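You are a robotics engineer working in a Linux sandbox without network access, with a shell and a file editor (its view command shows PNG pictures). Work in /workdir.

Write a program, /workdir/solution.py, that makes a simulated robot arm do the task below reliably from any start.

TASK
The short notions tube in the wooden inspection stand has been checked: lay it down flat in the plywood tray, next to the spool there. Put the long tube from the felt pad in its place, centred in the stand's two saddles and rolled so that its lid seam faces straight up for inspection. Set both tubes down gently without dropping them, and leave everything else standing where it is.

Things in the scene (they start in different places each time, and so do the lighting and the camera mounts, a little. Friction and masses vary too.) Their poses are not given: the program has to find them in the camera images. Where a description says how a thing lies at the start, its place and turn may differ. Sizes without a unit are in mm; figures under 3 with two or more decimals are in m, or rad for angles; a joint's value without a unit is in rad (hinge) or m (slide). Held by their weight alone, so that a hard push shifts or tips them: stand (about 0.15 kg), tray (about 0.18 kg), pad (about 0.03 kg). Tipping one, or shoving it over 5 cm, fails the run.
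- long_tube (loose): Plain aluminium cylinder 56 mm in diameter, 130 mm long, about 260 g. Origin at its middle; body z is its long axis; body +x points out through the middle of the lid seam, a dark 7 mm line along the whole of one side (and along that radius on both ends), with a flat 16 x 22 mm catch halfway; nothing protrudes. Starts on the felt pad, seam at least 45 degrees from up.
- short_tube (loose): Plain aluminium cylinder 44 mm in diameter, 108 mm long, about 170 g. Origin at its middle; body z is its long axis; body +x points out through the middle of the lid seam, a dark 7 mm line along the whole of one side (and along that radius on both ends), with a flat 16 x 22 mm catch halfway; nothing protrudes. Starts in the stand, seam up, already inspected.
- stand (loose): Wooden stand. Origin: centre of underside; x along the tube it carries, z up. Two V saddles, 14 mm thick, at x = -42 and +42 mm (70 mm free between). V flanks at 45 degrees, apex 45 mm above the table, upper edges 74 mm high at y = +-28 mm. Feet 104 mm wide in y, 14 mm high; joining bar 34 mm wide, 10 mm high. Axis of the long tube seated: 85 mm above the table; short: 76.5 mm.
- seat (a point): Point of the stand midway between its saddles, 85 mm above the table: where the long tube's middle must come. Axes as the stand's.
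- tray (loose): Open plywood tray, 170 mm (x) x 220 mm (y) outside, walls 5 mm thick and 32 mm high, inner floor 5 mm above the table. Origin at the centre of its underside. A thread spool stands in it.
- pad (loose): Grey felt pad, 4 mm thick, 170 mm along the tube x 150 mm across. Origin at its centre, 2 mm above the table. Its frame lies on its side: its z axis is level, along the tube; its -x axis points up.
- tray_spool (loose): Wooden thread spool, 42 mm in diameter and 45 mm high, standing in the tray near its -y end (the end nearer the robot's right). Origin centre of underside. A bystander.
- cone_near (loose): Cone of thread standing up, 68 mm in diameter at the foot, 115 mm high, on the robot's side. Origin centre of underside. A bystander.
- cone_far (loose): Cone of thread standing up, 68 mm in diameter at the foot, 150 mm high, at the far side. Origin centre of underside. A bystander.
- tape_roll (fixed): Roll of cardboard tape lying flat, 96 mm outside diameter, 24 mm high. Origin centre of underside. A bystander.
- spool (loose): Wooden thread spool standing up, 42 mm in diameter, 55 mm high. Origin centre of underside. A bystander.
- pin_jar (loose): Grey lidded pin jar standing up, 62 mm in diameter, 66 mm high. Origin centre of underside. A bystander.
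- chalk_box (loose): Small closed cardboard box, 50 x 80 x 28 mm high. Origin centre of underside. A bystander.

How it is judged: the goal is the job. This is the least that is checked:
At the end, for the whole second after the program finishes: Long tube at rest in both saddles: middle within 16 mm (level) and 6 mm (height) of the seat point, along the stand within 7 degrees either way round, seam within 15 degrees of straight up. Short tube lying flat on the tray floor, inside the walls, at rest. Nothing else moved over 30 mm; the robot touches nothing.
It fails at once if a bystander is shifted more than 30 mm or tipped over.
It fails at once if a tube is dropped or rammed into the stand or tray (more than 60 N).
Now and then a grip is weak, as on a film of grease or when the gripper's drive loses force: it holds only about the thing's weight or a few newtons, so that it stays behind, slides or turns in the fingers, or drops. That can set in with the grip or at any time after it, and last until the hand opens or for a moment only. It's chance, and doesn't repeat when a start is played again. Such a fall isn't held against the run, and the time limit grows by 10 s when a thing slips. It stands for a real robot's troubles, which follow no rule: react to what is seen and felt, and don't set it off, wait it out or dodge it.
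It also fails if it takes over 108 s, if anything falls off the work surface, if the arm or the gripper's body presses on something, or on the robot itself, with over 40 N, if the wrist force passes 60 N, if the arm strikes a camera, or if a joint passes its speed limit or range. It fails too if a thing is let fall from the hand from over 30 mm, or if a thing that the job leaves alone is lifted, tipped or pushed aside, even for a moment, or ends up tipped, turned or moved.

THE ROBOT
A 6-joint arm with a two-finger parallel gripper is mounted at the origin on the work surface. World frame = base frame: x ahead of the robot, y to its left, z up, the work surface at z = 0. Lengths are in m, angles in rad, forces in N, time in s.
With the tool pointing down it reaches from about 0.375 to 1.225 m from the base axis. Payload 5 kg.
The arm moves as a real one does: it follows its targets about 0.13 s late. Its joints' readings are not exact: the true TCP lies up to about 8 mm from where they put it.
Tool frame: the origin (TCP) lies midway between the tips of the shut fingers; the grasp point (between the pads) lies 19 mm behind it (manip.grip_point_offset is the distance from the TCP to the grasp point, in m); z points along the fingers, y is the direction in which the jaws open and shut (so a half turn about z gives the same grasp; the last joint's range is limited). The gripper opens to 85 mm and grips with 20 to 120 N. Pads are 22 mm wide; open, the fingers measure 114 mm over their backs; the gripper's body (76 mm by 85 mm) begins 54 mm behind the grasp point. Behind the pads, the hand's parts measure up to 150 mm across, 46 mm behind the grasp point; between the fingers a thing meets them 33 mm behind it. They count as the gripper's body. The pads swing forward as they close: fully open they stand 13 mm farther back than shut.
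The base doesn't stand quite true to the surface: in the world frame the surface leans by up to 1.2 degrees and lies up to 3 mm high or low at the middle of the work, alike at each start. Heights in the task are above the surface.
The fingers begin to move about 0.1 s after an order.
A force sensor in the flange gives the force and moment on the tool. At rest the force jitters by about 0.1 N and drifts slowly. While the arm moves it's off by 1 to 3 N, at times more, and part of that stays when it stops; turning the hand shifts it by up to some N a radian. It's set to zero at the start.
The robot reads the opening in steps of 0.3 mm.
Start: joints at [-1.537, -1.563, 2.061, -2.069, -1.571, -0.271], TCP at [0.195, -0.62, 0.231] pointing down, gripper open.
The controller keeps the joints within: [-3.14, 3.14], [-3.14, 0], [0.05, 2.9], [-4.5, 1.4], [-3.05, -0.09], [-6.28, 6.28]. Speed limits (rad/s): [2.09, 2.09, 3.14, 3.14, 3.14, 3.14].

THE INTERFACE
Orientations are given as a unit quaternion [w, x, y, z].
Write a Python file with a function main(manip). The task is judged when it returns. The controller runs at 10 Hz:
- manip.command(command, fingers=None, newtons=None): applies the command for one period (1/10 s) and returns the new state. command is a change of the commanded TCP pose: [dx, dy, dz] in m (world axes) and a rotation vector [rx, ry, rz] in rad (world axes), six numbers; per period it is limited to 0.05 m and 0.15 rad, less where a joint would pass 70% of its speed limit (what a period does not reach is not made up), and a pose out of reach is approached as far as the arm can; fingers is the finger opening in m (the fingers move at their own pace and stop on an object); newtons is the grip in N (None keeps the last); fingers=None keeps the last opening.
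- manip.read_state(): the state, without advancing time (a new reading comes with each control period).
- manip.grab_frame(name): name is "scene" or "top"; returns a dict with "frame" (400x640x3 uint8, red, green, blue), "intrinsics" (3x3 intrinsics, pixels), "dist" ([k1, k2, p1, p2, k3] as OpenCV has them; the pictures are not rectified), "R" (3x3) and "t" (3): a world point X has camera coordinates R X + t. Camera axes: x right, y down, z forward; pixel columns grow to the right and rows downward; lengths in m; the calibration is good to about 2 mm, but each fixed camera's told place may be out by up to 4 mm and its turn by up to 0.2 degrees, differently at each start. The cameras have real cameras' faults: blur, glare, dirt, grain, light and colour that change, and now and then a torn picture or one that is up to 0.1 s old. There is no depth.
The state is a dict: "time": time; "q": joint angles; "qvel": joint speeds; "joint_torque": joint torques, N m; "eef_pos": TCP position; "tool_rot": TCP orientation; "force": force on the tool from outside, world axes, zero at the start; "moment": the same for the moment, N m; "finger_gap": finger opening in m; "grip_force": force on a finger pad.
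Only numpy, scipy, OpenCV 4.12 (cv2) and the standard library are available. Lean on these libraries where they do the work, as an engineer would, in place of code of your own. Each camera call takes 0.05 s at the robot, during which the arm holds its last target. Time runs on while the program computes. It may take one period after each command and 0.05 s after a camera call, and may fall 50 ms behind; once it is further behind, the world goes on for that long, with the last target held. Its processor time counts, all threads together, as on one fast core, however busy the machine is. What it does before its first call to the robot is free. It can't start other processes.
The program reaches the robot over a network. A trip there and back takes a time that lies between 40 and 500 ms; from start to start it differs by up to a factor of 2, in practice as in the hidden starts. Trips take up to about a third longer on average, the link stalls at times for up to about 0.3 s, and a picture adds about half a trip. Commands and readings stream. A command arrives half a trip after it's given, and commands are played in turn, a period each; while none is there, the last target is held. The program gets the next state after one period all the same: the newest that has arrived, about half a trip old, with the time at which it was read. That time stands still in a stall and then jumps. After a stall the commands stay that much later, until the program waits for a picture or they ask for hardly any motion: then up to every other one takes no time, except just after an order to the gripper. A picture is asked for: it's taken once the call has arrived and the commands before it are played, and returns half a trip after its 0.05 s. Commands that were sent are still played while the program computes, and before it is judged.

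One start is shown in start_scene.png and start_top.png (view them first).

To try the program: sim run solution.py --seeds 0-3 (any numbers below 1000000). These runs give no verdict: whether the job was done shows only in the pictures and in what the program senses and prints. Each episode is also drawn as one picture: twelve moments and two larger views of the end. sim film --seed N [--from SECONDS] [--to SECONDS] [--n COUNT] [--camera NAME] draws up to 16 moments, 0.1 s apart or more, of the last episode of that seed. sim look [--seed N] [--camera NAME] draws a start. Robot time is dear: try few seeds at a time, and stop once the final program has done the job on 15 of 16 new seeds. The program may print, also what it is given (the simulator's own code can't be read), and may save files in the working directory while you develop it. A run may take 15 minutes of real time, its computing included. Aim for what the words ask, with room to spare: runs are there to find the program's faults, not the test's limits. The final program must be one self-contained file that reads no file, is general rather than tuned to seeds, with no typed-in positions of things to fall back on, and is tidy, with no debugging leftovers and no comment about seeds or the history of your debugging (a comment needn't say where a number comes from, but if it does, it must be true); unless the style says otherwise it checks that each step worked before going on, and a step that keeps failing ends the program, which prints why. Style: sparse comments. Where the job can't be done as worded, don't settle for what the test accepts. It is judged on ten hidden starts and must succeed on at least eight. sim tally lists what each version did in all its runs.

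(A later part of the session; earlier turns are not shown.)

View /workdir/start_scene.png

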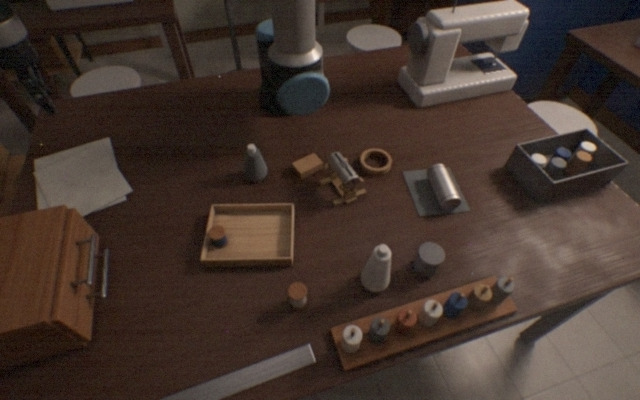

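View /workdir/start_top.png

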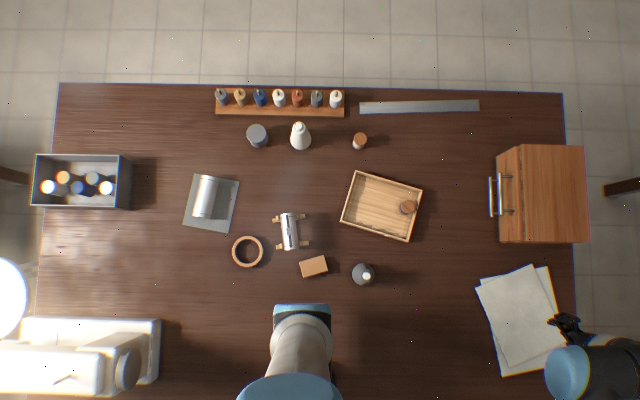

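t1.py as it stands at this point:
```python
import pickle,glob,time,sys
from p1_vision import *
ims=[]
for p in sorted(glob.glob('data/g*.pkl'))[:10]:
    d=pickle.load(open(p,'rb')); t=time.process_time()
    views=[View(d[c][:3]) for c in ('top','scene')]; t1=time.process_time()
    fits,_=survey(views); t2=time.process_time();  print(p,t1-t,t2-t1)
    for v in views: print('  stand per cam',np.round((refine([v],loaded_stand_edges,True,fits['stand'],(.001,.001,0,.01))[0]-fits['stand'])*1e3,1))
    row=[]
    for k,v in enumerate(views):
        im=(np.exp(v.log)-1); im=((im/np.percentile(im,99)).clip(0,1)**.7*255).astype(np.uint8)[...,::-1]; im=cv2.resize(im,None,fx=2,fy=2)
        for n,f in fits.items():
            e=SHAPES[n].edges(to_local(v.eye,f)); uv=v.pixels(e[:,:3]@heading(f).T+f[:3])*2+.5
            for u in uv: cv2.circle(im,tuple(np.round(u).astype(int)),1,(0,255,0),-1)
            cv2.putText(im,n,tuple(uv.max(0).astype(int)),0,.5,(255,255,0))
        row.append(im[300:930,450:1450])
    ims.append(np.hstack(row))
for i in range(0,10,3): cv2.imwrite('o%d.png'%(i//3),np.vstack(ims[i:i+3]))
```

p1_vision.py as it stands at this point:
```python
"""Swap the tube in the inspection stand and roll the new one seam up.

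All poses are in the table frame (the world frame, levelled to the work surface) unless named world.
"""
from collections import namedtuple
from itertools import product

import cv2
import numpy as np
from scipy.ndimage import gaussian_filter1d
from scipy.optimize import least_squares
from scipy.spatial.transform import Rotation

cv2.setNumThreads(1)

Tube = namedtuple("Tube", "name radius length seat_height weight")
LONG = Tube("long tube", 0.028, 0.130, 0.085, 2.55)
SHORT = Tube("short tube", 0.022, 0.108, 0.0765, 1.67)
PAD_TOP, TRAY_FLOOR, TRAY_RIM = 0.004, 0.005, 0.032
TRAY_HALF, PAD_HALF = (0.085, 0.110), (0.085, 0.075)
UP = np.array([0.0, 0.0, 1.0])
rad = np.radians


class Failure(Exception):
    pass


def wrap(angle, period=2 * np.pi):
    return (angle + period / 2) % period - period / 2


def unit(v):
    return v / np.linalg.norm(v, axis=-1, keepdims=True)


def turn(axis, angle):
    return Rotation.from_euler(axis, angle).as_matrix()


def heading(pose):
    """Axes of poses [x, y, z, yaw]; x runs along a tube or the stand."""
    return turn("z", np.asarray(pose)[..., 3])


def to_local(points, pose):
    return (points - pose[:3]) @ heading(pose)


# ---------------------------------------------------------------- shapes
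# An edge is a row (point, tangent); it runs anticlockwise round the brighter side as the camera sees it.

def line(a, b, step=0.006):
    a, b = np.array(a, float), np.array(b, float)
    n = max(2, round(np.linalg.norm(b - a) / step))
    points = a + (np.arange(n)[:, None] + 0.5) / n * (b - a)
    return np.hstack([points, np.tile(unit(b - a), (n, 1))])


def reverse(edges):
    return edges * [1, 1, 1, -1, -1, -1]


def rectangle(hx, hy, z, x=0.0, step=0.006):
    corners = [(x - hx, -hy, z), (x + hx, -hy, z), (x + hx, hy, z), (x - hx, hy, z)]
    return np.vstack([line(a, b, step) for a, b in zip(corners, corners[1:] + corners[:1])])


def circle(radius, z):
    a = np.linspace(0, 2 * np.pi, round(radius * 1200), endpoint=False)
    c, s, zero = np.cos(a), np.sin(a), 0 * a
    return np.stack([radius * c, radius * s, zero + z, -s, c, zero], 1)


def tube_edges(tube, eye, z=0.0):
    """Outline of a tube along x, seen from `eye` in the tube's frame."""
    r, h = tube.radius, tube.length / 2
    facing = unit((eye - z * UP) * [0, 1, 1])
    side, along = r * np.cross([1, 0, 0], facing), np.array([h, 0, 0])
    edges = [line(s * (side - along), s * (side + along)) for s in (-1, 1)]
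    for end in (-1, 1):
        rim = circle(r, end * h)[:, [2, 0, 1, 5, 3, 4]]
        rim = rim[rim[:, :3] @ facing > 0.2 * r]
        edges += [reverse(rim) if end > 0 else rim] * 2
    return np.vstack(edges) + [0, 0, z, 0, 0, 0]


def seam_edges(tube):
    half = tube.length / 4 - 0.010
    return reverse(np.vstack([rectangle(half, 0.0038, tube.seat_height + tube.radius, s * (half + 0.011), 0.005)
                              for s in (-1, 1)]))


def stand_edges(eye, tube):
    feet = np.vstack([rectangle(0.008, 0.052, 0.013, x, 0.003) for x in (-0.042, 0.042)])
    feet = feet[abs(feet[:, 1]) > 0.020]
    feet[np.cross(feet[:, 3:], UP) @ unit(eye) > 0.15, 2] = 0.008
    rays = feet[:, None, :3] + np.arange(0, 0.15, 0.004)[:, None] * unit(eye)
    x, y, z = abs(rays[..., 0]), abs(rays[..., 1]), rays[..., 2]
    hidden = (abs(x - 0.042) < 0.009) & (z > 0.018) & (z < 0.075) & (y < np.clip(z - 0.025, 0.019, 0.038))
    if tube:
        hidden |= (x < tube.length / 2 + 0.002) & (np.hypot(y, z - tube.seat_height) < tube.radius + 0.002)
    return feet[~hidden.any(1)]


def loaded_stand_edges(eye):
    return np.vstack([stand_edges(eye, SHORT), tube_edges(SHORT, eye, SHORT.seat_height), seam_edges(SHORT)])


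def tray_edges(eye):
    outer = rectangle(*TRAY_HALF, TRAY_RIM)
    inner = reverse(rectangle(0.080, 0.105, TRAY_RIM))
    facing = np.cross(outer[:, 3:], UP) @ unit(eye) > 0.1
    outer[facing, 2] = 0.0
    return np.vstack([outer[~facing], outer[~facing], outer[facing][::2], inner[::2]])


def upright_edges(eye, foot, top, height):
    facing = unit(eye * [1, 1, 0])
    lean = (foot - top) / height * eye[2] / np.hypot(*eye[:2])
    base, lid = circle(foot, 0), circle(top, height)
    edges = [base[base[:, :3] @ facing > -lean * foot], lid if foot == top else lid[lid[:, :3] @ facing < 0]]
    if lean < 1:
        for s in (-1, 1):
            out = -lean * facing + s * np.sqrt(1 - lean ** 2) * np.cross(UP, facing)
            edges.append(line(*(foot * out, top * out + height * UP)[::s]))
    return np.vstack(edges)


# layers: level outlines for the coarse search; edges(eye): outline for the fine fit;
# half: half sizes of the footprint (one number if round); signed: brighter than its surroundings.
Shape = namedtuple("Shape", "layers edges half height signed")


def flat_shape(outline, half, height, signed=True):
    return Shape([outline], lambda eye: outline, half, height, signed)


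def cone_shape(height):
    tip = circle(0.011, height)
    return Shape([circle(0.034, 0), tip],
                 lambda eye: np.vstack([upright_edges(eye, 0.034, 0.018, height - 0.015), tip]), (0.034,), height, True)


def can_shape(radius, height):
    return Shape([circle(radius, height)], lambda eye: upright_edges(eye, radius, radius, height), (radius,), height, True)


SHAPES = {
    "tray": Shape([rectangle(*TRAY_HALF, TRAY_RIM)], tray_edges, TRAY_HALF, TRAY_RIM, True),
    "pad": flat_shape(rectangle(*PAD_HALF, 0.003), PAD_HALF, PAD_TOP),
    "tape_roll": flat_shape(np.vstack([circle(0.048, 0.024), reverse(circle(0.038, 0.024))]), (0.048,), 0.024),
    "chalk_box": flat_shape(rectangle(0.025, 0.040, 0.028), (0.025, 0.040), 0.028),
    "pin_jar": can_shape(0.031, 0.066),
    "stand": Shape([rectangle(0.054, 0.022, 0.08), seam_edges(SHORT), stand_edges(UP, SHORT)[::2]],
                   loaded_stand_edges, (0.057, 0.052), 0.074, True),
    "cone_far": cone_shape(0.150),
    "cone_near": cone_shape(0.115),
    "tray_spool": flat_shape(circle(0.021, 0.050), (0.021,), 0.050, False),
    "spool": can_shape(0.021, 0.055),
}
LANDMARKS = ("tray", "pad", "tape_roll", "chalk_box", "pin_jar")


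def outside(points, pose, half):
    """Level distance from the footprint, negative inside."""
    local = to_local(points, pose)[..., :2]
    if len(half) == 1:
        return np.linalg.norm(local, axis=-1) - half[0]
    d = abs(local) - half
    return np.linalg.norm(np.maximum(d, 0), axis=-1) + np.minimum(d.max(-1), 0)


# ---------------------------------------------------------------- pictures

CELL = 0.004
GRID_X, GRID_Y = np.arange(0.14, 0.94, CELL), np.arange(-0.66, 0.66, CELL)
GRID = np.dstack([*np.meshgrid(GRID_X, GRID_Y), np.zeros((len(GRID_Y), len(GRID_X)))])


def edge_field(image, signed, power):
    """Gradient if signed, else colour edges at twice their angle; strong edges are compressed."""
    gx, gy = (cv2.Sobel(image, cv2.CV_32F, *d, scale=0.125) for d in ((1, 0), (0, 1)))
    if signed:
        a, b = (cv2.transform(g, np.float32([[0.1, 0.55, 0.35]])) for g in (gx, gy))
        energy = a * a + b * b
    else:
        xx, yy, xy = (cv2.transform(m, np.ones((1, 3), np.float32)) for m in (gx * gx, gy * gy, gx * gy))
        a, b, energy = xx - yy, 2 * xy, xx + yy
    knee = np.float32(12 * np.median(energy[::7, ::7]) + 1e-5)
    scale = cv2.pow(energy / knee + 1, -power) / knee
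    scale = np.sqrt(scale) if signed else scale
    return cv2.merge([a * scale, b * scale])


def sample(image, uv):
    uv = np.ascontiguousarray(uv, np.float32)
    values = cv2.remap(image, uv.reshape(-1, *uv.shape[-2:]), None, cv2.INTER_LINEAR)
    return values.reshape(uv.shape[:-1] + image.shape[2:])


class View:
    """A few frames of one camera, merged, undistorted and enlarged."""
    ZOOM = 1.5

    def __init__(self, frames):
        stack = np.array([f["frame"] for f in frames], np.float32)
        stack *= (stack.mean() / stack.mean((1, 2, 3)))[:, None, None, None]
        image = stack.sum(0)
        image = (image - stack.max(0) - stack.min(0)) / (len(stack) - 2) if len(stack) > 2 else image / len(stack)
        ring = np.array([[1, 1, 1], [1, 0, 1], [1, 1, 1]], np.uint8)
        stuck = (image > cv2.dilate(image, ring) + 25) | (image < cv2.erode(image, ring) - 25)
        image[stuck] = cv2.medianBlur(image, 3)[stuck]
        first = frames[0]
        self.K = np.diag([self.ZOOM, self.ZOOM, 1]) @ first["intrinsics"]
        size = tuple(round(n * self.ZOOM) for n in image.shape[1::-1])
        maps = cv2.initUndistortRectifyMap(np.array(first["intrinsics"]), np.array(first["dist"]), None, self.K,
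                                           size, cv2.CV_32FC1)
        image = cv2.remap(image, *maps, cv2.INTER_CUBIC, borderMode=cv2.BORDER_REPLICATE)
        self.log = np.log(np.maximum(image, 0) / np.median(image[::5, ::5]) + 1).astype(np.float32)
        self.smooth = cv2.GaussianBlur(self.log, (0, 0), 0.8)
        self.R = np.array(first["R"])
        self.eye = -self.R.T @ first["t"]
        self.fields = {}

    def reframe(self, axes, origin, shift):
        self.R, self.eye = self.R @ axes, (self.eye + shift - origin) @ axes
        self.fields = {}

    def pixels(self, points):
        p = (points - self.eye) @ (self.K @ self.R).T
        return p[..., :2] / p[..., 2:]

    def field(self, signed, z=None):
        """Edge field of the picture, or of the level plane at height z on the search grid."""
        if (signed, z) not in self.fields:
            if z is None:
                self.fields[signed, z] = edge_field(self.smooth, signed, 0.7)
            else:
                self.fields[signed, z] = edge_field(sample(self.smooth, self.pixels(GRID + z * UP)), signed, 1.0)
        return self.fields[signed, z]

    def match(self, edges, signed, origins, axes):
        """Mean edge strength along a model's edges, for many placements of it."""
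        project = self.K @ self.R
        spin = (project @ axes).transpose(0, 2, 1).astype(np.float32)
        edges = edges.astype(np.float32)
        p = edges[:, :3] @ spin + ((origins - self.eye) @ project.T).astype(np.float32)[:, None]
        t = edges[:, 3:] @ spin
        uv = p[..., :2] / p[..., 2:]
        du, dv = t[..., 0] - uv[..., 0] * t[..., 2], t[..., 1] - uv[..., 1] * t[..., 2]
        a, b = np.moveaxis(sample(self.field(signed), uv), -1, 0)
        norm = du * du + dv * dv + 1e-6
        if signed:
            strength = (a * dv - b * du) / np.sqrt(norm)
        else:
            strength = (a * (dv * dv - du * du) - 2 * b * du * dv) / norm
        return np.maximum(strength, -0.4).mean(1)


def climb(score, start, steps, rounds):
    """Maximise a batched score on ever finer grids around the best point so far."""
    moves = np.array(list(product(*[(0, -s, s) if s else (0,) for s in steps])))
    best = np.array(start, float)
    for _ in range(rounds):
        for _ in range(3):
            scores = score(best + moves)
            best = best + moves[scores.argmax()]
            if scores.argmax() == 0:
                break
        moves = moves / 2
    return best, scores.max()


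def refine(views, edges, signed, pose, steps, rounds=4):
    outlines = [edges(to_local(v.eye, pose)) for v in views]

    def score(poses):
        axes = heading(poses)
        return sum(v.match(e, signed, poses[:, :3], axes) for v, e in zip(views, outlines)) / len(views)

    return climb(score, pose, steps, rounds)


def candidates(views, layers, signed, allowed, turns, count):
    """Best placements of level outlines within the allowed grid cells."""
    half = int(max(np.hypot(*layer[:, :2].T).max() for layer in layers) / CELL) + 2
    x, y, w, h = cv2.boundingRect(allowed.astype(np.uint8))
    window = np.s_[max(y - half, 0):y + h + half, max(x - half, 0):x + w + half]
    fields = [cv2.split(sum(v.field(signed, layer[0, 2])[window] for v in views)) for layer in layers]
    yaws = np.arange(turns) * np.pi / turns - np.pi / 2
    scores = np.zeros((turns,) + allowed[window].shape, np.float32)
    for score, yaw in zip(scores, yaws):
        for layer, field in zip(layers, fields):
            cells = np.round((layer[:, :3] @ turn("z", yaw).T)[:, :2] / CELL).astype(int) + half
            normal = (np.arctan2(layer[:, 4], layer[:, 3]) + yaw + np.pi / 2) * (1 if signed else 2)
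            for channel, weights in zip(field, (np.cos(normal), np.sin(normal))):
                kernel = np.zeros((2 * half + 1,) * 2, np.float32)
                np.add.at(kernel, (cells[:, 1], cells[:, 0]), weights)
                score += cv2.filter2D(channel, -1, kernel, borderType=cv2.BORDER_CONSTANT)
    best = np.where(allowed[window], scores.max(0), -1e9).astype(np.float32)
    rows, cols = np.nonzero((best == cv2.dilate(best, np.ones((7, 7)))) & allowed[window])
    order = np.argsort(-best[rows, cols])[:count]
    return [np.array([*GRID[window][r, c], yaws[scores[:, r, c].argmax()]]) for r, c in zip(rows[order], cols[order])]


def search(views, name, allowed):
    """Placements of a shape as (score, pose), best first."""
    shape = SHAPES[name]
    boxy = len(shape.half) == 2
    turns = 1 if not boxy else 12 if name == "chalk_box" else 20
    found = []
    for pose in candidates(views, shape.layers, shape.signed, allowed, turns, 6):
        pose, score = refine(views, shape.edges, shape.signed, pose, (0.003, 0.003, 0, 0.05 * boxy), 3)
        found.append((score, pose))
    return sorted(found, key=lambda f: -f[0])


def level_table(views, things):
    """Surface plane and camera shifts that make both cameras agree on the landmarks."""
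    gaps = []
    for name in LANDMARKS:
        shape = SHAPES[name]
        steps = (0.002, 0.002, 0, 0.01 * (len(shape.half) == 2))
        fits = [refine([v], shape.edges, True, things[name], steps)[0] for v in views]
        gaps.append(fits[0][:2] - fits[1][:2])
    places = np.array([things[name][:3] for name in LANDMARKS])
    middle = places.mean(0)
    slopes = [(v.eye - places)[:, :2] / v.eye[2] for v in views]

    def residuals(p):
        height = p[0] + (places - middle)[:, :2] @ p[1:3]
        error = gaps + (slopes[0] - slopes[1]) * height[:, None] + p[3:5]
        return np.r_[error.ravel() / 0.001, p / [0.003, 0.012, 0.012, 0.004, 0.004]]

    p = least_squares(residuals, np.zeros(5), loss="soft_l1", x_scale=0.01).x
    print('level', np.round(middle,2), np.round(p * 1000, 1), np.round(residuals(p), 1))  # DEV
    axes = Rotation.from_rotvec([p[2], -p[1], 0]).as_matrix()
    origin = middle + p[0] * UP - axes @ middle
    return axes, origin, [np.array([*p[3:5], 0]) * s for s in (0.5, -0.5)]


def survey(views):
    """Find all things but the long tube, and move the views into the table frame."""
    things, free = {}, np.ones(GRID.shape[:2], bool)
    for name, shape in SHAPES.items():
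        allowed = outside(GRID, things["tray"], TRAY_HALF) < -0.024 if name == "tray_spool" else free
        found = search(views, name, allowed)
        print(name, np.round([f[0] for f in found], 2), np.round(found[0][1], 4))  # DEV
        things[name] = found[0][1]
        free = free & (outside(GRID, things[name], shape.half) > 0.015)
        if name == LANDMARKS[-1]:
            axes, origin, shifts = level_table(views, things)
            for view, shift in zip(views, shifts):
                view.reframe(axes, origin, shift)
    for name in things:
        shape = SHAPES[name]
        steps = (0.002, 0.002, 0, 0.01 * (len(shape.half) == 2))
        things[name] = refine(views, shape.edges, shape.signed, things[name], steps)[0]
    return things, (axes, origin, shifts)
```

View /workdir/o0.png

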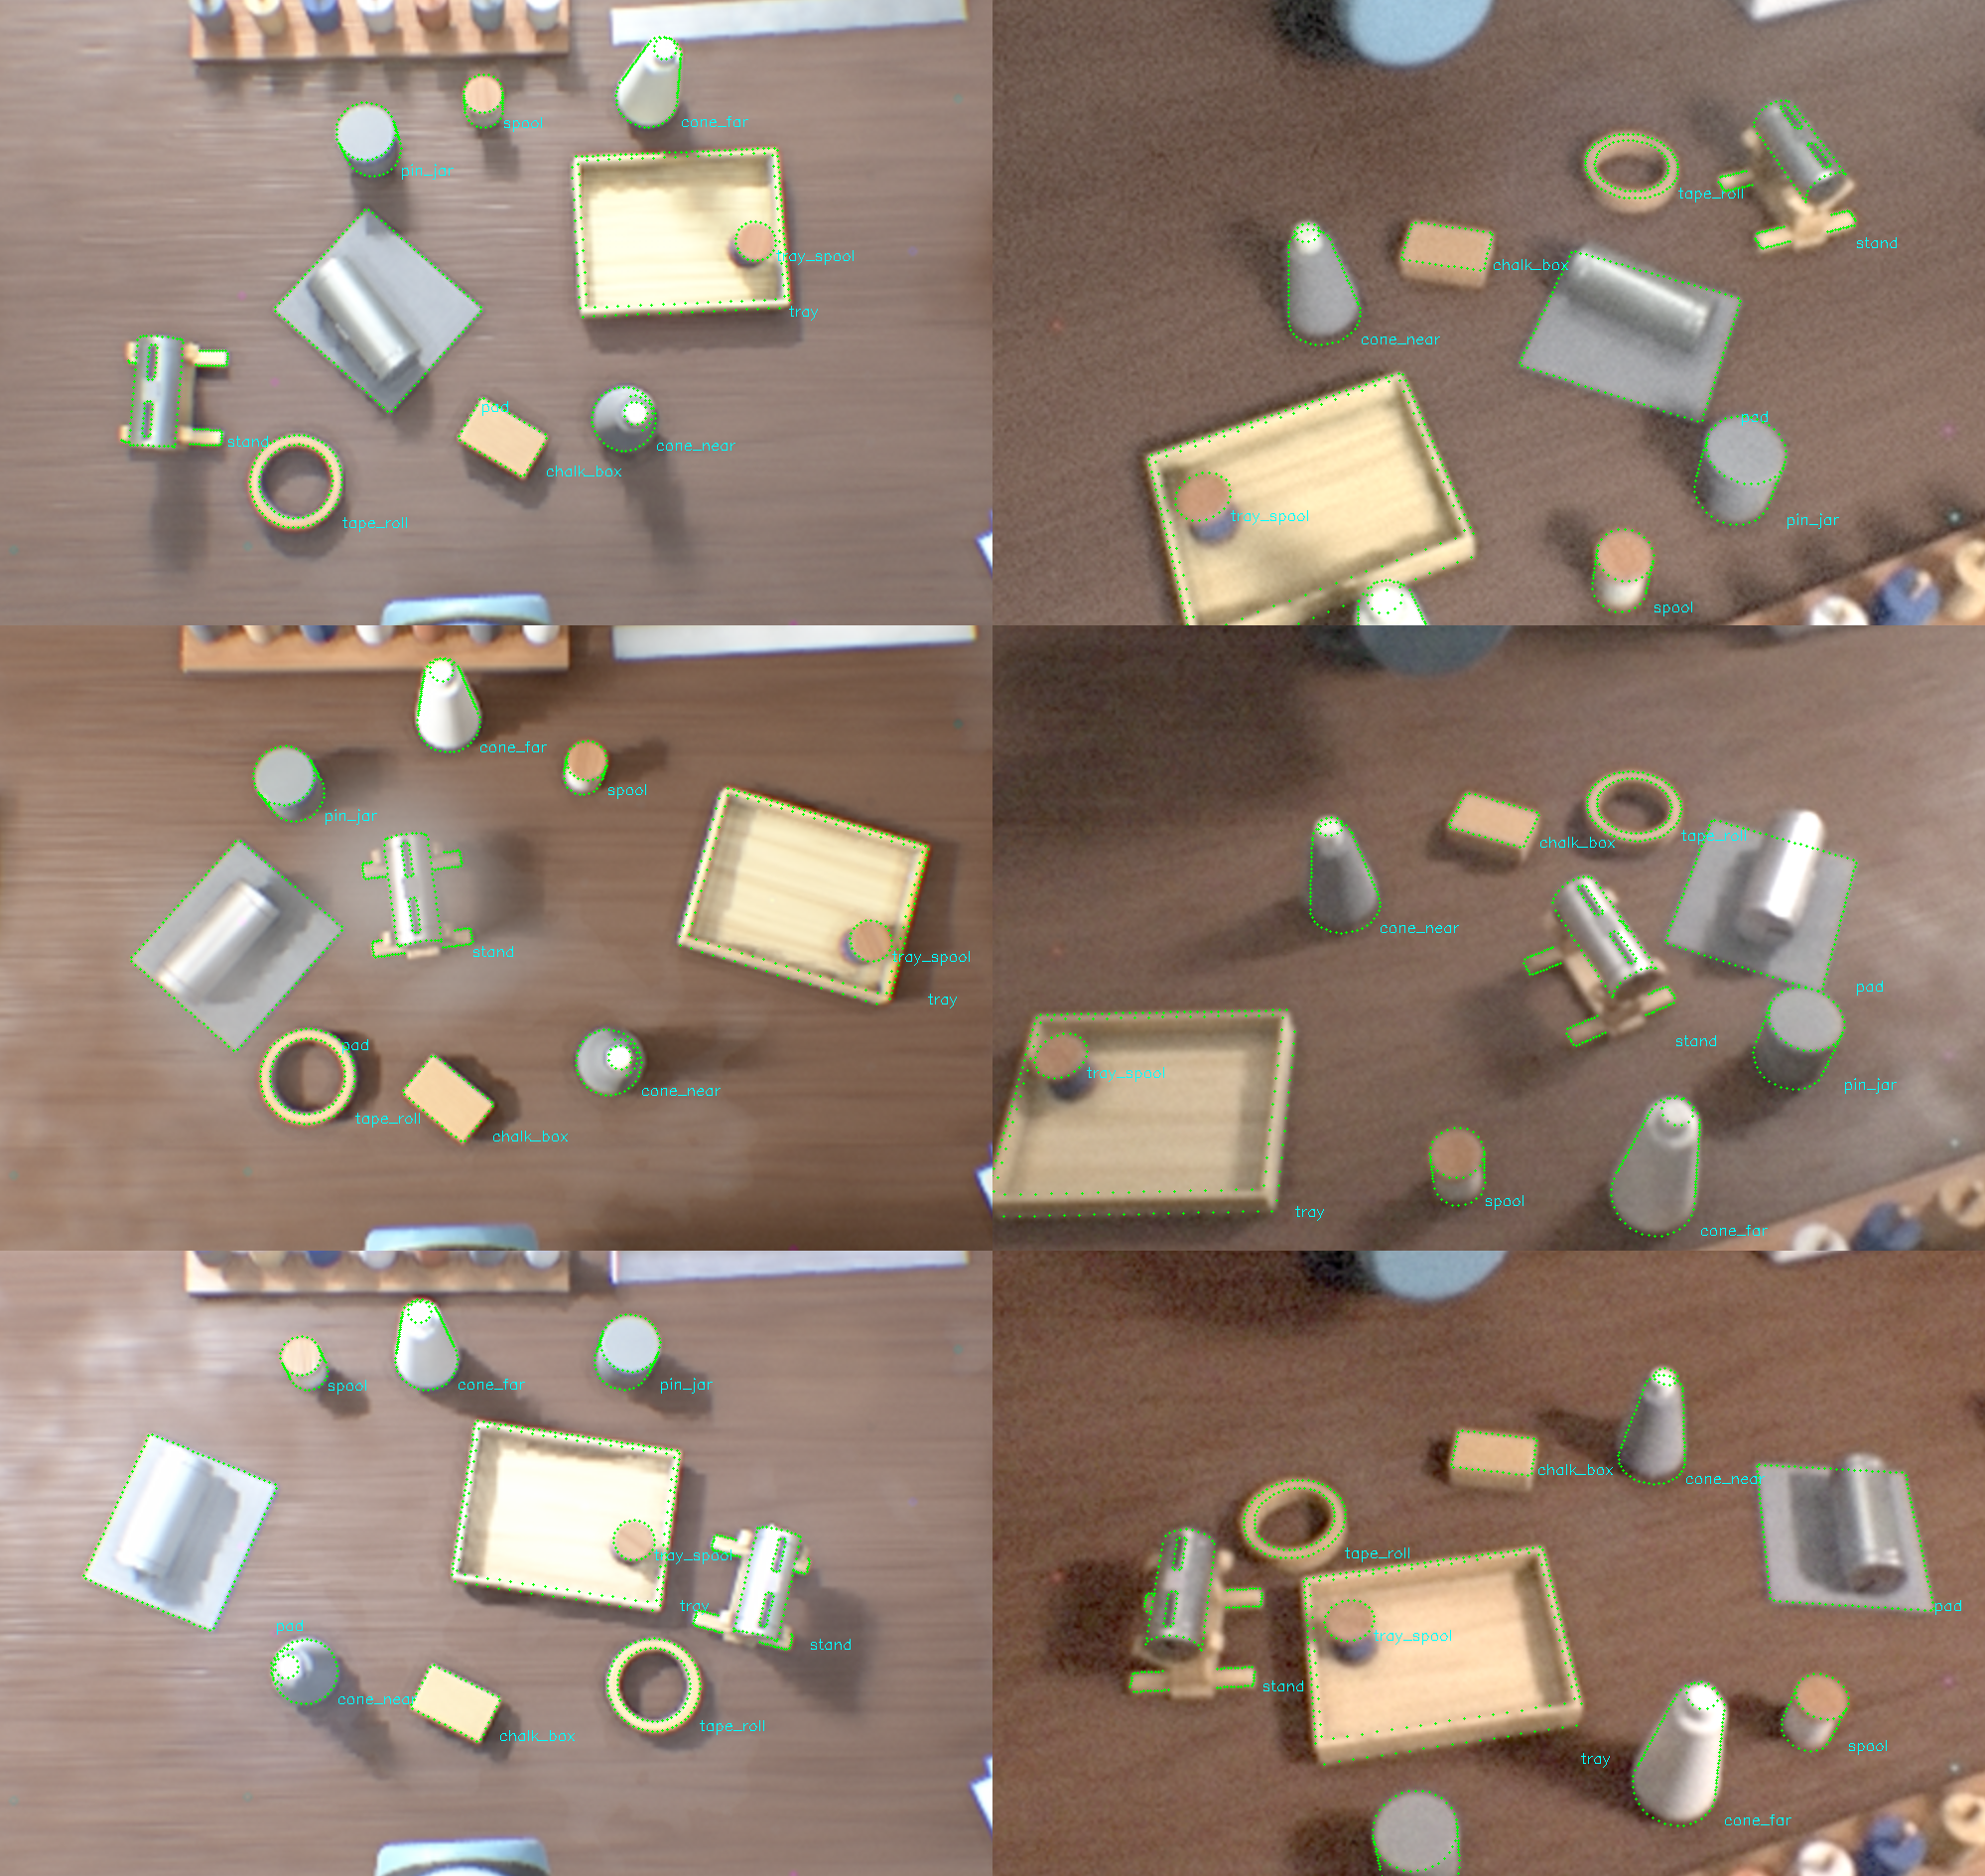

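```bash
cd /workdir; cat > t2.py <<'E'
import pickle,numpy as np,cv2
d=pickle.load(open('data/g09.pkl','rb'))
ims=[]
for c in ('top','scene'):
    im=np.mean([g['frame'] for g in d[c]],0)[...,::-1].astype(np.uint8); f=d[c][0]
    im=cv2.resize(im,None,fx=2.5,fy=2.5,interpolation=cv2.INTER_CUBIC)
    for x in np.arange(0,1,.1):
        for y in np.arange(-.8,.81,.1):
            uv=cv2.projectPoints(np.array([[x,y,0]]),cv2.Rodrigues(np.array(f['R']))[0],np.array(f['t']),np.array(f['intrinsics']),np.array(f['dist']))[0].ravel()*2.5
            if abs(uv).max()<3000: cv2.circle(im,tuple(uv.astype(int)),2,(0,255,0),-1); cv2.putText(im,'%d,%d'%(round(x*10),round(y*10)),tuple(uv.astype(int)),0,.35,(0,255,255))
    ims.append(im)
cv2.imwrite('z.png',np.vstack(ims))
E
python3 t2.py
```

View /workdir/z.png

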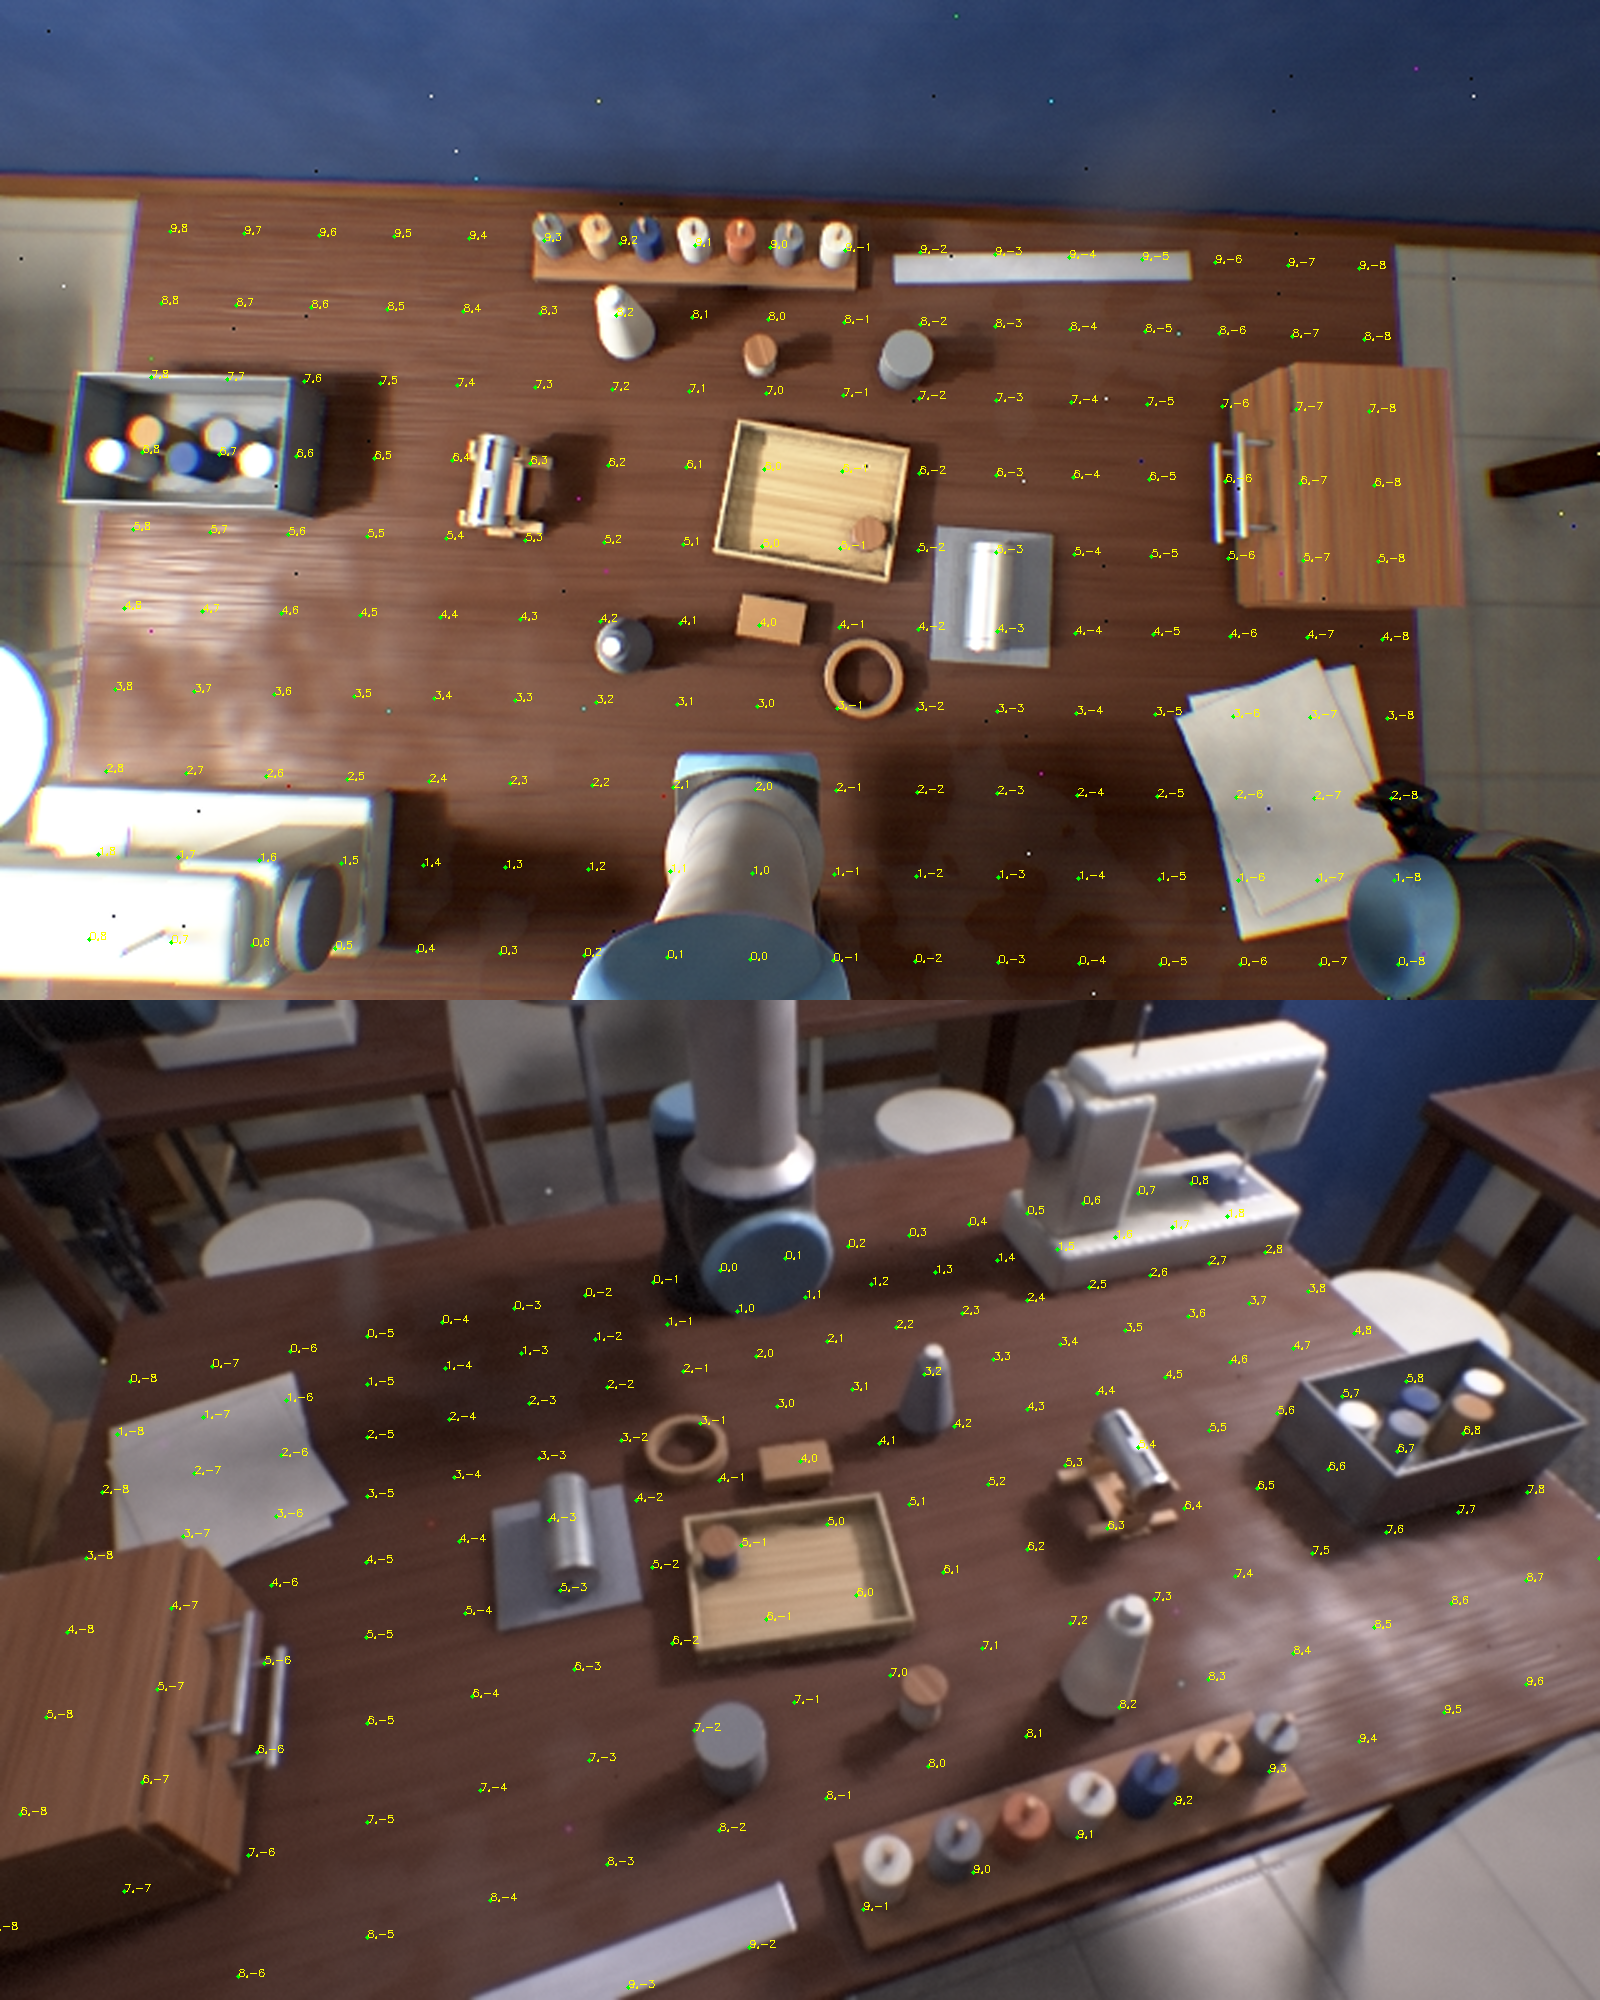

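```bash
cd /workdir; python3 - <<'E'
s=open('p1_vision.py').read()
s=s.replace('''    "pin_jar": can_shape(0.031, 0.066),
    "stand"''','''    "cone_far": cone_shape(0.150),
    "pin_jar": can_shape(0.031, 0.066),
    "stand"''').replace('''    "cone_far": cone_shape(0.150),
    "cone_near"''','''    "cone_near"''')
s=s.replace('''        pose, score = refine(views, shape.edges, shape.signed, pose, (0.003, 0.003, 0, 0.05 * boxy), 3)
        found''','''        steps = (0.003, 0.003, 0, 0.05 * boxy)
        if name in LANDMARKS:
            fits = [refine([v], shape.edges, True, pose, steps, 2) for v in views]
            pose, score = (np.mean(values, 0) for values in zip(*fits))
        else:
            pose, score = refine(views, shape.edges, shape.signed, pose, steps, 3)
        found''')
s=s.replace('LANDMARKS = ("tray", "pad", "tape_roll", "chalk_box", "pin_jar")','LANDMARKS = ("tray", "pad", "tape_roll", "chalk_box", "cone_far", "pin_jar")')
s=s.replace('''        allowed = outside(GRID, things["tray"], TRAY_HALF) < -0.024 if name == "tray_spool" else free
''','''        allowed = free
        if name == "tray_spool":
            allowed = outside(GRID, things["tray"], TRAY_HALF) < -0.024
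        elif name.startswith("cone"):
            beyond = GRID[..., 0] > (things["tray"][0] + things["pad"][0]) / 2
            allowed = free & (beyond if name == "cone_far" else ~beyond)
''')
s=s.replace("gaps.append(fits[0][:2] - fits[1][:2])","gaps.append(fits[0][:2] - fits[1][:2])")
open('p1_vision.py','w').write(s)
E
OMP_NUM_THREADS=1 python3 t1.py | grep -E "^(tray|pad|cone|pin|level|data)"
cat > rec.py <<'E'

# ---- development recorder
import pickle as _pk, glob as _gl, os as _os
_main = main
class _Rec:
    def __init__(s, m): s.m=m; s.log=[]; s.frames=[]; s.grip_point_offset=m.grip_point_offset
    def read_state(s): return s.m.read_state()
    def command(s, c, fingers=None, newtons=None):
        st=s.m.command(c, fingers=fingers, newtons=newtons); s.log.append((np.array(c),fingers,newtons,st)); return st
    def grab_frame(s, n):
        f=s.m.grab_frame(n); s.frames.append((n,len(s.log),f)); return f
def main(manip):
    r=_Rec(manip)
    try: _main(r)
    finally:
        key='%.4f'%r.frames[0][2]['t'][0]
        name='data/r%s.pkl'%key; print('rec',name)
        _pk.dump((r.log,r.frames,globals().get('NOTES')),open(name,'wb'))
E
cat > e1.py <<'E'

DOWN=np.diag([1.,-1,-1])
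NOTES=[]
def main(manip):
    views=[View([manip.grab_frame(c) for _ in range(3)]) for c in ('top','scene')]
    things,(axes,origin,_)=survey(views)
    st=manip.read_state(); cur={'p':st['eef_pos'].copy(),'R':Rotation.from_quat(st['tool_rot'],scalar_first=True)}
    R=axes.T@cur['R'].as_matrix()@DOWN
    cur['h']=np.r_[(cur['p']-origin)@axes+[0,0,.016],Rotation.from_matrix(R).as_euler('ZYX')]
    n=[0]
    def step(h,f=None,N=None):
        R=Rotation.from_matrix(axes@Rotation.from_euler('ZYX',h[3:]).as_matrix()@DOWN)
        p=origin+axes@h[:3]+R.apply([0,0,.016])
        s=manip.command(np.r_[p-cur['p'],(R*cur['R'].inv()).as_rotvec()],f,N); cur.update(p=p,R=R,h=np.array(h)); n[0]+=1
        NOTES.append((cur['tag'],np.array(h),p)); return s
    def move(*ws,v=.3,f=None):
        pts=[cur['h']]
        for w in ws:
            d=np.array(w)-pts[-1]; k=int(np.ceil(max(np.linalg.norm(d[:3])/v,np.linalg.norm(d[3:])/.9,.1)*10)); pts+=list(pts[-1]+d*np.arange(1,k+1)[:,None]/k)
        pts=np.array([pts[0]]*4+pts+[pts[-1]]*4); ker=np.array([1,2,2,2,1])/8
        for i in range(1,len(pts)-4): step(ker@pts[i:i+5],f)
    def wait(k,f=None,N=None):
        for _ in range(k): s=step(cur['h'],f,N)
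        return s
    def probe(v,thr,mx):
        f0=wait(6)['force']
        for i in range(int(mx/v*10)):
            s=step(cur['h']-[0,0,v/10,0,0,0])
            if s['force'][2]-f0[2]>thr: break
        wait(6); print(cur['tag'],cur['h'])
    S=things['stand']; H=lambda P,z,p=0,t=0:np.array([P[0],P[1],z,P[3],p,t])
    cur['tag']='go'; move(H(S,.25),H(S,.0985+.016+.012),f=0.)
    cur['tag']='touch'; probe(.005,1.5,.025)
    cur['tag']='up'; move(H(S,.14)); wait(8,.075); move(H(S,.0765)); wait(6)
    cur['tag']='close'
    for g in np.arange(.066,.038,-.001): wait(1,g,20)
    wait(6,0,50)
    cur['tag']='lift'; move(H(S,.10),v=.08); wait(6)
    cur['tag']='seat'; move(H(S,.085)); probe(.005,2.5,.02)
    cur['tag']='open'; wait(8,.075); move(H(S,.22))
    P=things['pad']
    cur['tag']='go'; move(H(P,.22),H(P,.034),f=.085); wait(4); cur['tag']='close'; wait(12,0,50)
    cur['tag']='lift'; move(H(P,.06),v=.08); wait(5); move(H(P,.2))
    eye=views[1].eye
    for pos,pitch,t in (((.55,0,.22),0,0),((.55,0,.22),-.4,0),((.55,0,.22),-.75,0),((.7,-.1,.32),-.5,0),((.7,-.1,.32),-.9,0),((.55,0,.22),0,.9)):
        cur['tag']='show'; move([*pos,np.arctan2(eye[1]-pos[1],eye[0]-pos[0]),pitch,t]); wait(4)
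        for c in ('scene','scene','scene','top'): manip.grab_frame(c)
    cur['tag']='back'; move(H(P,.2),H(P,.045)); cur['tag']='padtouch'; probe(.005,2.5,.025); wait(8,.08); move(H(P,.2))
E
cat p1_vision.py e1.py rec.py > run.py; sim run run.py --seeds 6 | cut -c1-200
```

```text
tray [1.55 0.78 0.75 0.58 0.55 0.39] [ 0.6313 -0.2167  0.      0.025 ]
pad [1.48 0.77 0.64 0.58 0.49 0.48] [0.5568 0.109  0.     0.8354]
cone_far [1.35 0.44 0.42 0.39 0.36 0.33] [ 0.7873 -0.192   0.     -1.5708]
pin_jar [1.12 0.96 0.63 0.59 0.46 0.45] [ 0.7345  0.1153  0.     -1.5708]
level [ 0.58 -0.    0.  ] [-1.4 27.3  7.2  2.4 -5.8] [-0.1  1.2 -0.  -0.2 -0.1 -0.6 -0.8 -1.1  0.4  0.4  0.3  0.6 -0.5  2.3
cone_near [1.08 0.5  0.38 0.26 0.25 0.23] [ 0.432  -0.1535  0.     -1.5708]
tray_spool [1.13 1.03 1.01 0.52 0.49 0.26] [ 0.6138 -0.2927  0.     -1.5708]
data/g00.pkl 0.08281132200000002 1.042316831
tray [1.44 0.77 0.59 0.55 0.51 0.44] [ 0.5858 -0.351   0.     -0.3017]
pad [1.25 0.73 0.64 0.64 0.49 0.45] [ 0.5385  0.247   0.     -0.7104]
cone_far [1.43 0.75 0.69 0.42 0.26 0.22] [ 0.7845  0.0233  0.     -1.5708]
pin_jar [1.13 0.9  0.8  0.71 0.69 0.55] [ 0.703   0.1895  0.     -1.5708]
level [0.56 0.05 0.  ] [ 4.3 14.8 10.  -7.7  0.3] [-0.1  2.6  0.3 -0.6  0.1 -0.1 -0.2 -0.4  2.6 -0.5 -0.9  0.6  1.4  1.2
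cone_near [1.03 0.4  0.29 0.24 0.22 0.14] [ 0.4135 -0.1447  0.     -1.5708]
tray_spool [1.04 0.48 0.47 0.33 0.23 0.21] [ 0.5335 -0.4097  0.     -1.5708]
data/g01.pkl 0.07599907900000002 1.073062223
tray [1.55 0.83 0.79 0.76 0.68 0.63] [ 0.5865 -0.1007  0.     -0.1571]
pad [1.47 0.71 0.71 0.62 0.61 0.55] [ 0.576   0.312   0.     -0.3962]
cone_far [1.48 0.71 0.54 0.51 0.32 0.22] [ 0.7648  0.048   0.     -1.5708]
pin_jar [1.35 0.8  0.56 0.55 0.54 0.54] [ 0.7608 -0.1695  0.     -1.5708]
level [ 0.58 -0.01  0.  ] [ 0.2 22.  11.  -0.7 -0.7] [-0.5  0.2 -0.3  0.4 -0.1  1.5  0.6  0.1  3.3 -1.6 -0.7 -0.7  0.1  1.8
cone_near [0.99 0.48 0.43 0.27 0.27 0.17] [ 0.4258  0.1778  0.     -1.5708]
tray_spool [1.19 0.69 0.68 0.43 0.37 0.27] [ 0.5553 -0.1687  0.     -1.5708]
data/g02.pkl 0.05027361900000038 1.033185257
tray [1.32 0.77 0.71 0.66 0.64 0.64] [ 0.4568 -0.1945  0.      0.    ]
pad [1.37 0.77 0.72 0.7  0.64 0.55] [0.6153 0.056  0.     0.2071]
cone_far [1.41 0.7  0.47 0.34 0.32 0.27] [ 0.7913 -0.1855  0.     -1.5708]
pin_jar [1.25 0.95 0.71 0.65 0.62 0.46] [ 0.652  -0.088   0.     -1.5708]
level [ 0.55 -0.05  0.  ] [ 0.2 27.1 -0.4 -1.2  2.5] [-0.4  0.2 -0.4  0.6  0.6 -0.1 -0.4 -0.3  0.8 -0.1  0.1 -0.3  0.1  2.3
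cone_near [1.11 0.39 0.34 0.34 0.27 0.27] [ 0.2823 -0.1797  0.     -1.5708]
tray_spool [0.9  0.62 0.57 0.53 0.3  0.21] [ 0.5025 -0.2712  0.     -1.5708]
data/g03.pkl 0.04375303600000002 0.962984031
tray [1.13 0.7  0.64 0.6  0.53 0.4 ] [ 0.6225  0.3513  0.     -0.0125]
pad [1.27 0.72 0.71 0.68 0.62 0.58] [ 0.5935 -0.296   0.      0.05  ]
cone_far [1.41 0.68 0.27 0.23 0.22 0.15] [ 0.7408 -0.1727  0.     -1.5708]
pin_jar [0.95 0.79 0.77 0.63 0.61 0.44] [ 0.7503  0.1855  0.     -1.5708]
level [0.57 0.03 0.  ] [ 4.  15.9 12.8  0.3  2.2] [ 0.1 -1.7 -0.6  1.7  0.   0.2  0.2  1.4  3.  -0.5 -1.1 -0.9  1.3  1.3
cone_near [0.95 0.37 0.36 0.27 0.26 0.22] [ 0.4073 -0.1375  0.     -1.5708]
tray_spool [1.28 0.77 0.69 0.44 0.31 0.3 ] [ 0.6633  0.272   0.     -1.5708]
data/g04.pkl 0.04430210800000012 0.9840984380000002
tray [1.23 0.73 0.67 0.66 0.52 0.38] [ 0.4553  0.188   0.     -0.2071]
pad [1.2  0.62 0.59 0.58 0.58 0.55] [ 0.4705 -0.3752  0.     -0.3392]
cone_far [1.33 1.25 0.6  0.23 0.22 0.11] [ 0.7373  0.0168  0.     -1.5708]
pin_jar [0.99 0.66 0.6  0.57 0.55 0.3 ] [ 0.756   0.1375  0.     -1.5708]
level [ 0.53 -0.02  0.  ] [ 0.  23.   7.  -5.9  2.7] [ 1.7 -0.1  0.2 -1.4 -1.2  0.3 -0.4 -0.   4.6 -0.3 -1.   1.1  0.   1.9
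cone_near [0.73 0.35 0.35 0.31 0.23 0.21] [ 0.2728  0.2763  0.     -1.5708]
tray_spool [0.83 0.74 0.52 0.5  0.43 0.27] [ 0.4433  0.1168  0.     -1.5708]
data/g05.pkl 0.051410219999999285 1.0238694740000005
tray [1.07 0.65 0.64 0.58 0.56 0.54] [0.595  0.127  0.     0.2196]
pad [1.12 0.64 0.62 0.58 0.55 0.51] [0.5785 0.3578 0.     0.1446]
cone_far [1.05 0.55 0.46 0.42 0.33 0.29] [ 0.7593  0.1505  0.     -1.5708]
pin_jar [0.92 0.62 0.58 0.51 0.46 0.42] [ 7.6330e-01  1.5000e-03  0.0000e+00 -1.5708e+00]
level [0.58 0.09 0.  ] [ 0.7 22.3  6.1  1.2  2.8] [-0.6 -1.1 -0.3 -0.9  0.3  0.8 -0.3 -0.   5.   0.5 -0.2  0.2  0.2  1.9
cone_near [0.33 0.28 0.25 0.24 0.22 0.22] [ 0.2943 -0.5607  0.     -1.5708]
tray_spool [0.94 0.44 0.41 0.38 0.35 0.32] [ 0.5858  0.0473  0.     -1.5708]
data/g06.pkl 0.04896603899999974 1.043491071
tray [1.27 0.72 0.7  0.58 0.51 0.35] [ 0.4778 -0.3892  0.     -0.2642]
pad [1.33 0.66 0.58 0.53 0.46 0.35] [0.6003 0.3008 0.     0.2321]
cone_far [1.35 0.35 0.35 0.34 0.29 0.29] [ 0.763  -0.1452  0.     -1.5708]
pin_jar [1.13 0.94 0.72 0.52 0.5  0.33] [ 0.7265  0.1063  0.     -1.5708]
level [0.56 0.01 0.  ] [ 2.7 26.5  8.9 -6.8  1.2] [-0.6  0.3 -0.3 -0.6  0.  -0.5  0.3  0.1  3.8 -0.2 -0.2  0.8  0.9  2.2
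cone_near [0.91 0.37 0.36 0.33 0.24 0.22] [ 0.375  -0.16    0.     -1.5708]
tray_spool [0.8  0.57 0.39 0.24 0.23 0.14] [ 0.5033 -0.4687  0.     -1.5708]
data/g07.pkl 0.048175118000001405 1.0784762949999998
tray [1.27 0.74 0.63 0.63 0.53 0.45] [ 0.6073 -0.3127  0.     -0.1321]
pad [1.14 0.66 0.62 0.57 0.52 0.48] [ 0.608   0.3328  0.     -0.4087]
cone_far [1.31 0.69 0.54 0.28 0.28 0.16] [ 0.7825 -0.152   0.     -1.5708]
pin_jar [1.05 0.84 0.69 0.57 0.55 0.35] [ 0.74   -0.004   0.     -1.5708]
level [0.59 0.   0.  ] [ 2.1 14.3  2.5  0.1  2.8] [-0.1  0.9 -0.1 -0.7 -0.3 -1.3 -0.2 -0.4  4.   0.3 -0.4  0.8  0.7  1.2
cone_near [0.91 0.33 0.27 0.19 0.18 0.16] [ 0.3753 -0.167   0.     -1.5708]
tray_spool [0.77 0.69 0.56 0.27 0.24 0.17] [ 0.568  -0.3815  0.     -1.5708]
data/g08.pkl 0.06131549400000047 1.0624797589999986
tray [1.52 0.86 0.81 0.69 0.68 0.68] [ 0.5615 -0.06    0.     -0.1446]
pad [1.49 0.8  0.76 0.73 0.72 0.67] [ 0.448  -0.2912  0.     -0.05  ]
cone_far [1.31 0.72 0.51 0.34 0.25 0.2 ] [ 0.7735  0.1858  0.     -1.5708]
pin_jar [1.34 0.72 0.71 0.65 0.58 0.38] [ 0.7415 -0.1727  0.     -1.5708]
level [ 0.55 -0.08  0.  ] [-1.  27.8  6.2  3.1  0.9] [-1.8  0.6  1.5 -0.4  0.1  0.3 -0.6  0.4  1.6 -0.8 -0.7 -0.2 -0.3  2.3
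cone_near [0.91 0.35 0.31 0.2  0.18 0.12] [ 0.3735  0.1728  0.     -1.5708]
tray_spool [1.02 0.89 0.7  0.67 0.64 0.34] [ 0.52   -0.1287  0.     -1.5708]
data/g09.pkl 0.05556940199999971 1.085101508000001
seed 6: ran (55.85 s, 1.06 s of it while the program computed)
  peaks (forces smoothed over 0.04 s; joint_speed as a share of its limit): {'wrist_N': 32.92, 'joint_speed': 0.45}
  printed:
    tray [1.08 0.66 0.61 0.59 0.56 0.47] [0.595  0.127  0.     0.2071]
    pad [1.12 0.65 0.59 0.57 0.55 0.51] [0.5785 0.3578 0.     0.1446]
    tape_roll [1.21 0.52 0.4  0.37 0.36 0.29] [ 0.36   -0.1432  0.     -1.5708]
    chalk_box [1.37 0.89 0.78 0.74 0.68 0.62] [0.4113 0.0208 0.     0.    ]
    cone_far [1.06 0.55 0.43 0.42 0.32 0.31] [ 0.7593  0.1505  0.     -1.5708]
    pin_jar [0.93 0.61 0.6  0.51 0.46 0.43] [ 7.6330e-01  1.5000e-03  0.0000e+00 -1.5708e+00]
    level [0.58 0.09 0.  ] [ 0.3 23.1  5.9  0.8  2.8] [-0.6 -1.  -0.4 -1.   0.1  0.5 -0.3 -0.6  4.8  0.9  0.1  1.   0.1  1.9
      0.5  0.2  0.7]
    stand [0.87 0.43 0.39 0.34 0.31 0.28] [ 0.6008 -0.2777  0.     -0.0946]
    cone_near [0.31 0.29 0.26 0.26 0.25 0.23] [ 0.2913 -0.5615  0.     -1.5708]
    tray_spool [0.93 0.4  0.39 0.35 0.32 0.18] [ 0.5858  0.0473  0.     -1.5708]
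    spool [0.9  0.76 0.67 0.57 0.51 0.42] [ 0.8825 -0.0767  0.     -1.5708]
    touch [ 0.6005     -0.27775     0.11       -0.08957963  0.          0.        ]
    seat [ 0.6005     -0.27775     0.0745     -0.08957963  0.          0.        ]
    padtouch [0.579      0.35675    0.033      0.13832963 0.         0.        ]
    rec data/r-0.0469.pkl
seed 6 drawn, picture: /workdir/pics/film_11_6.png
1 run
```

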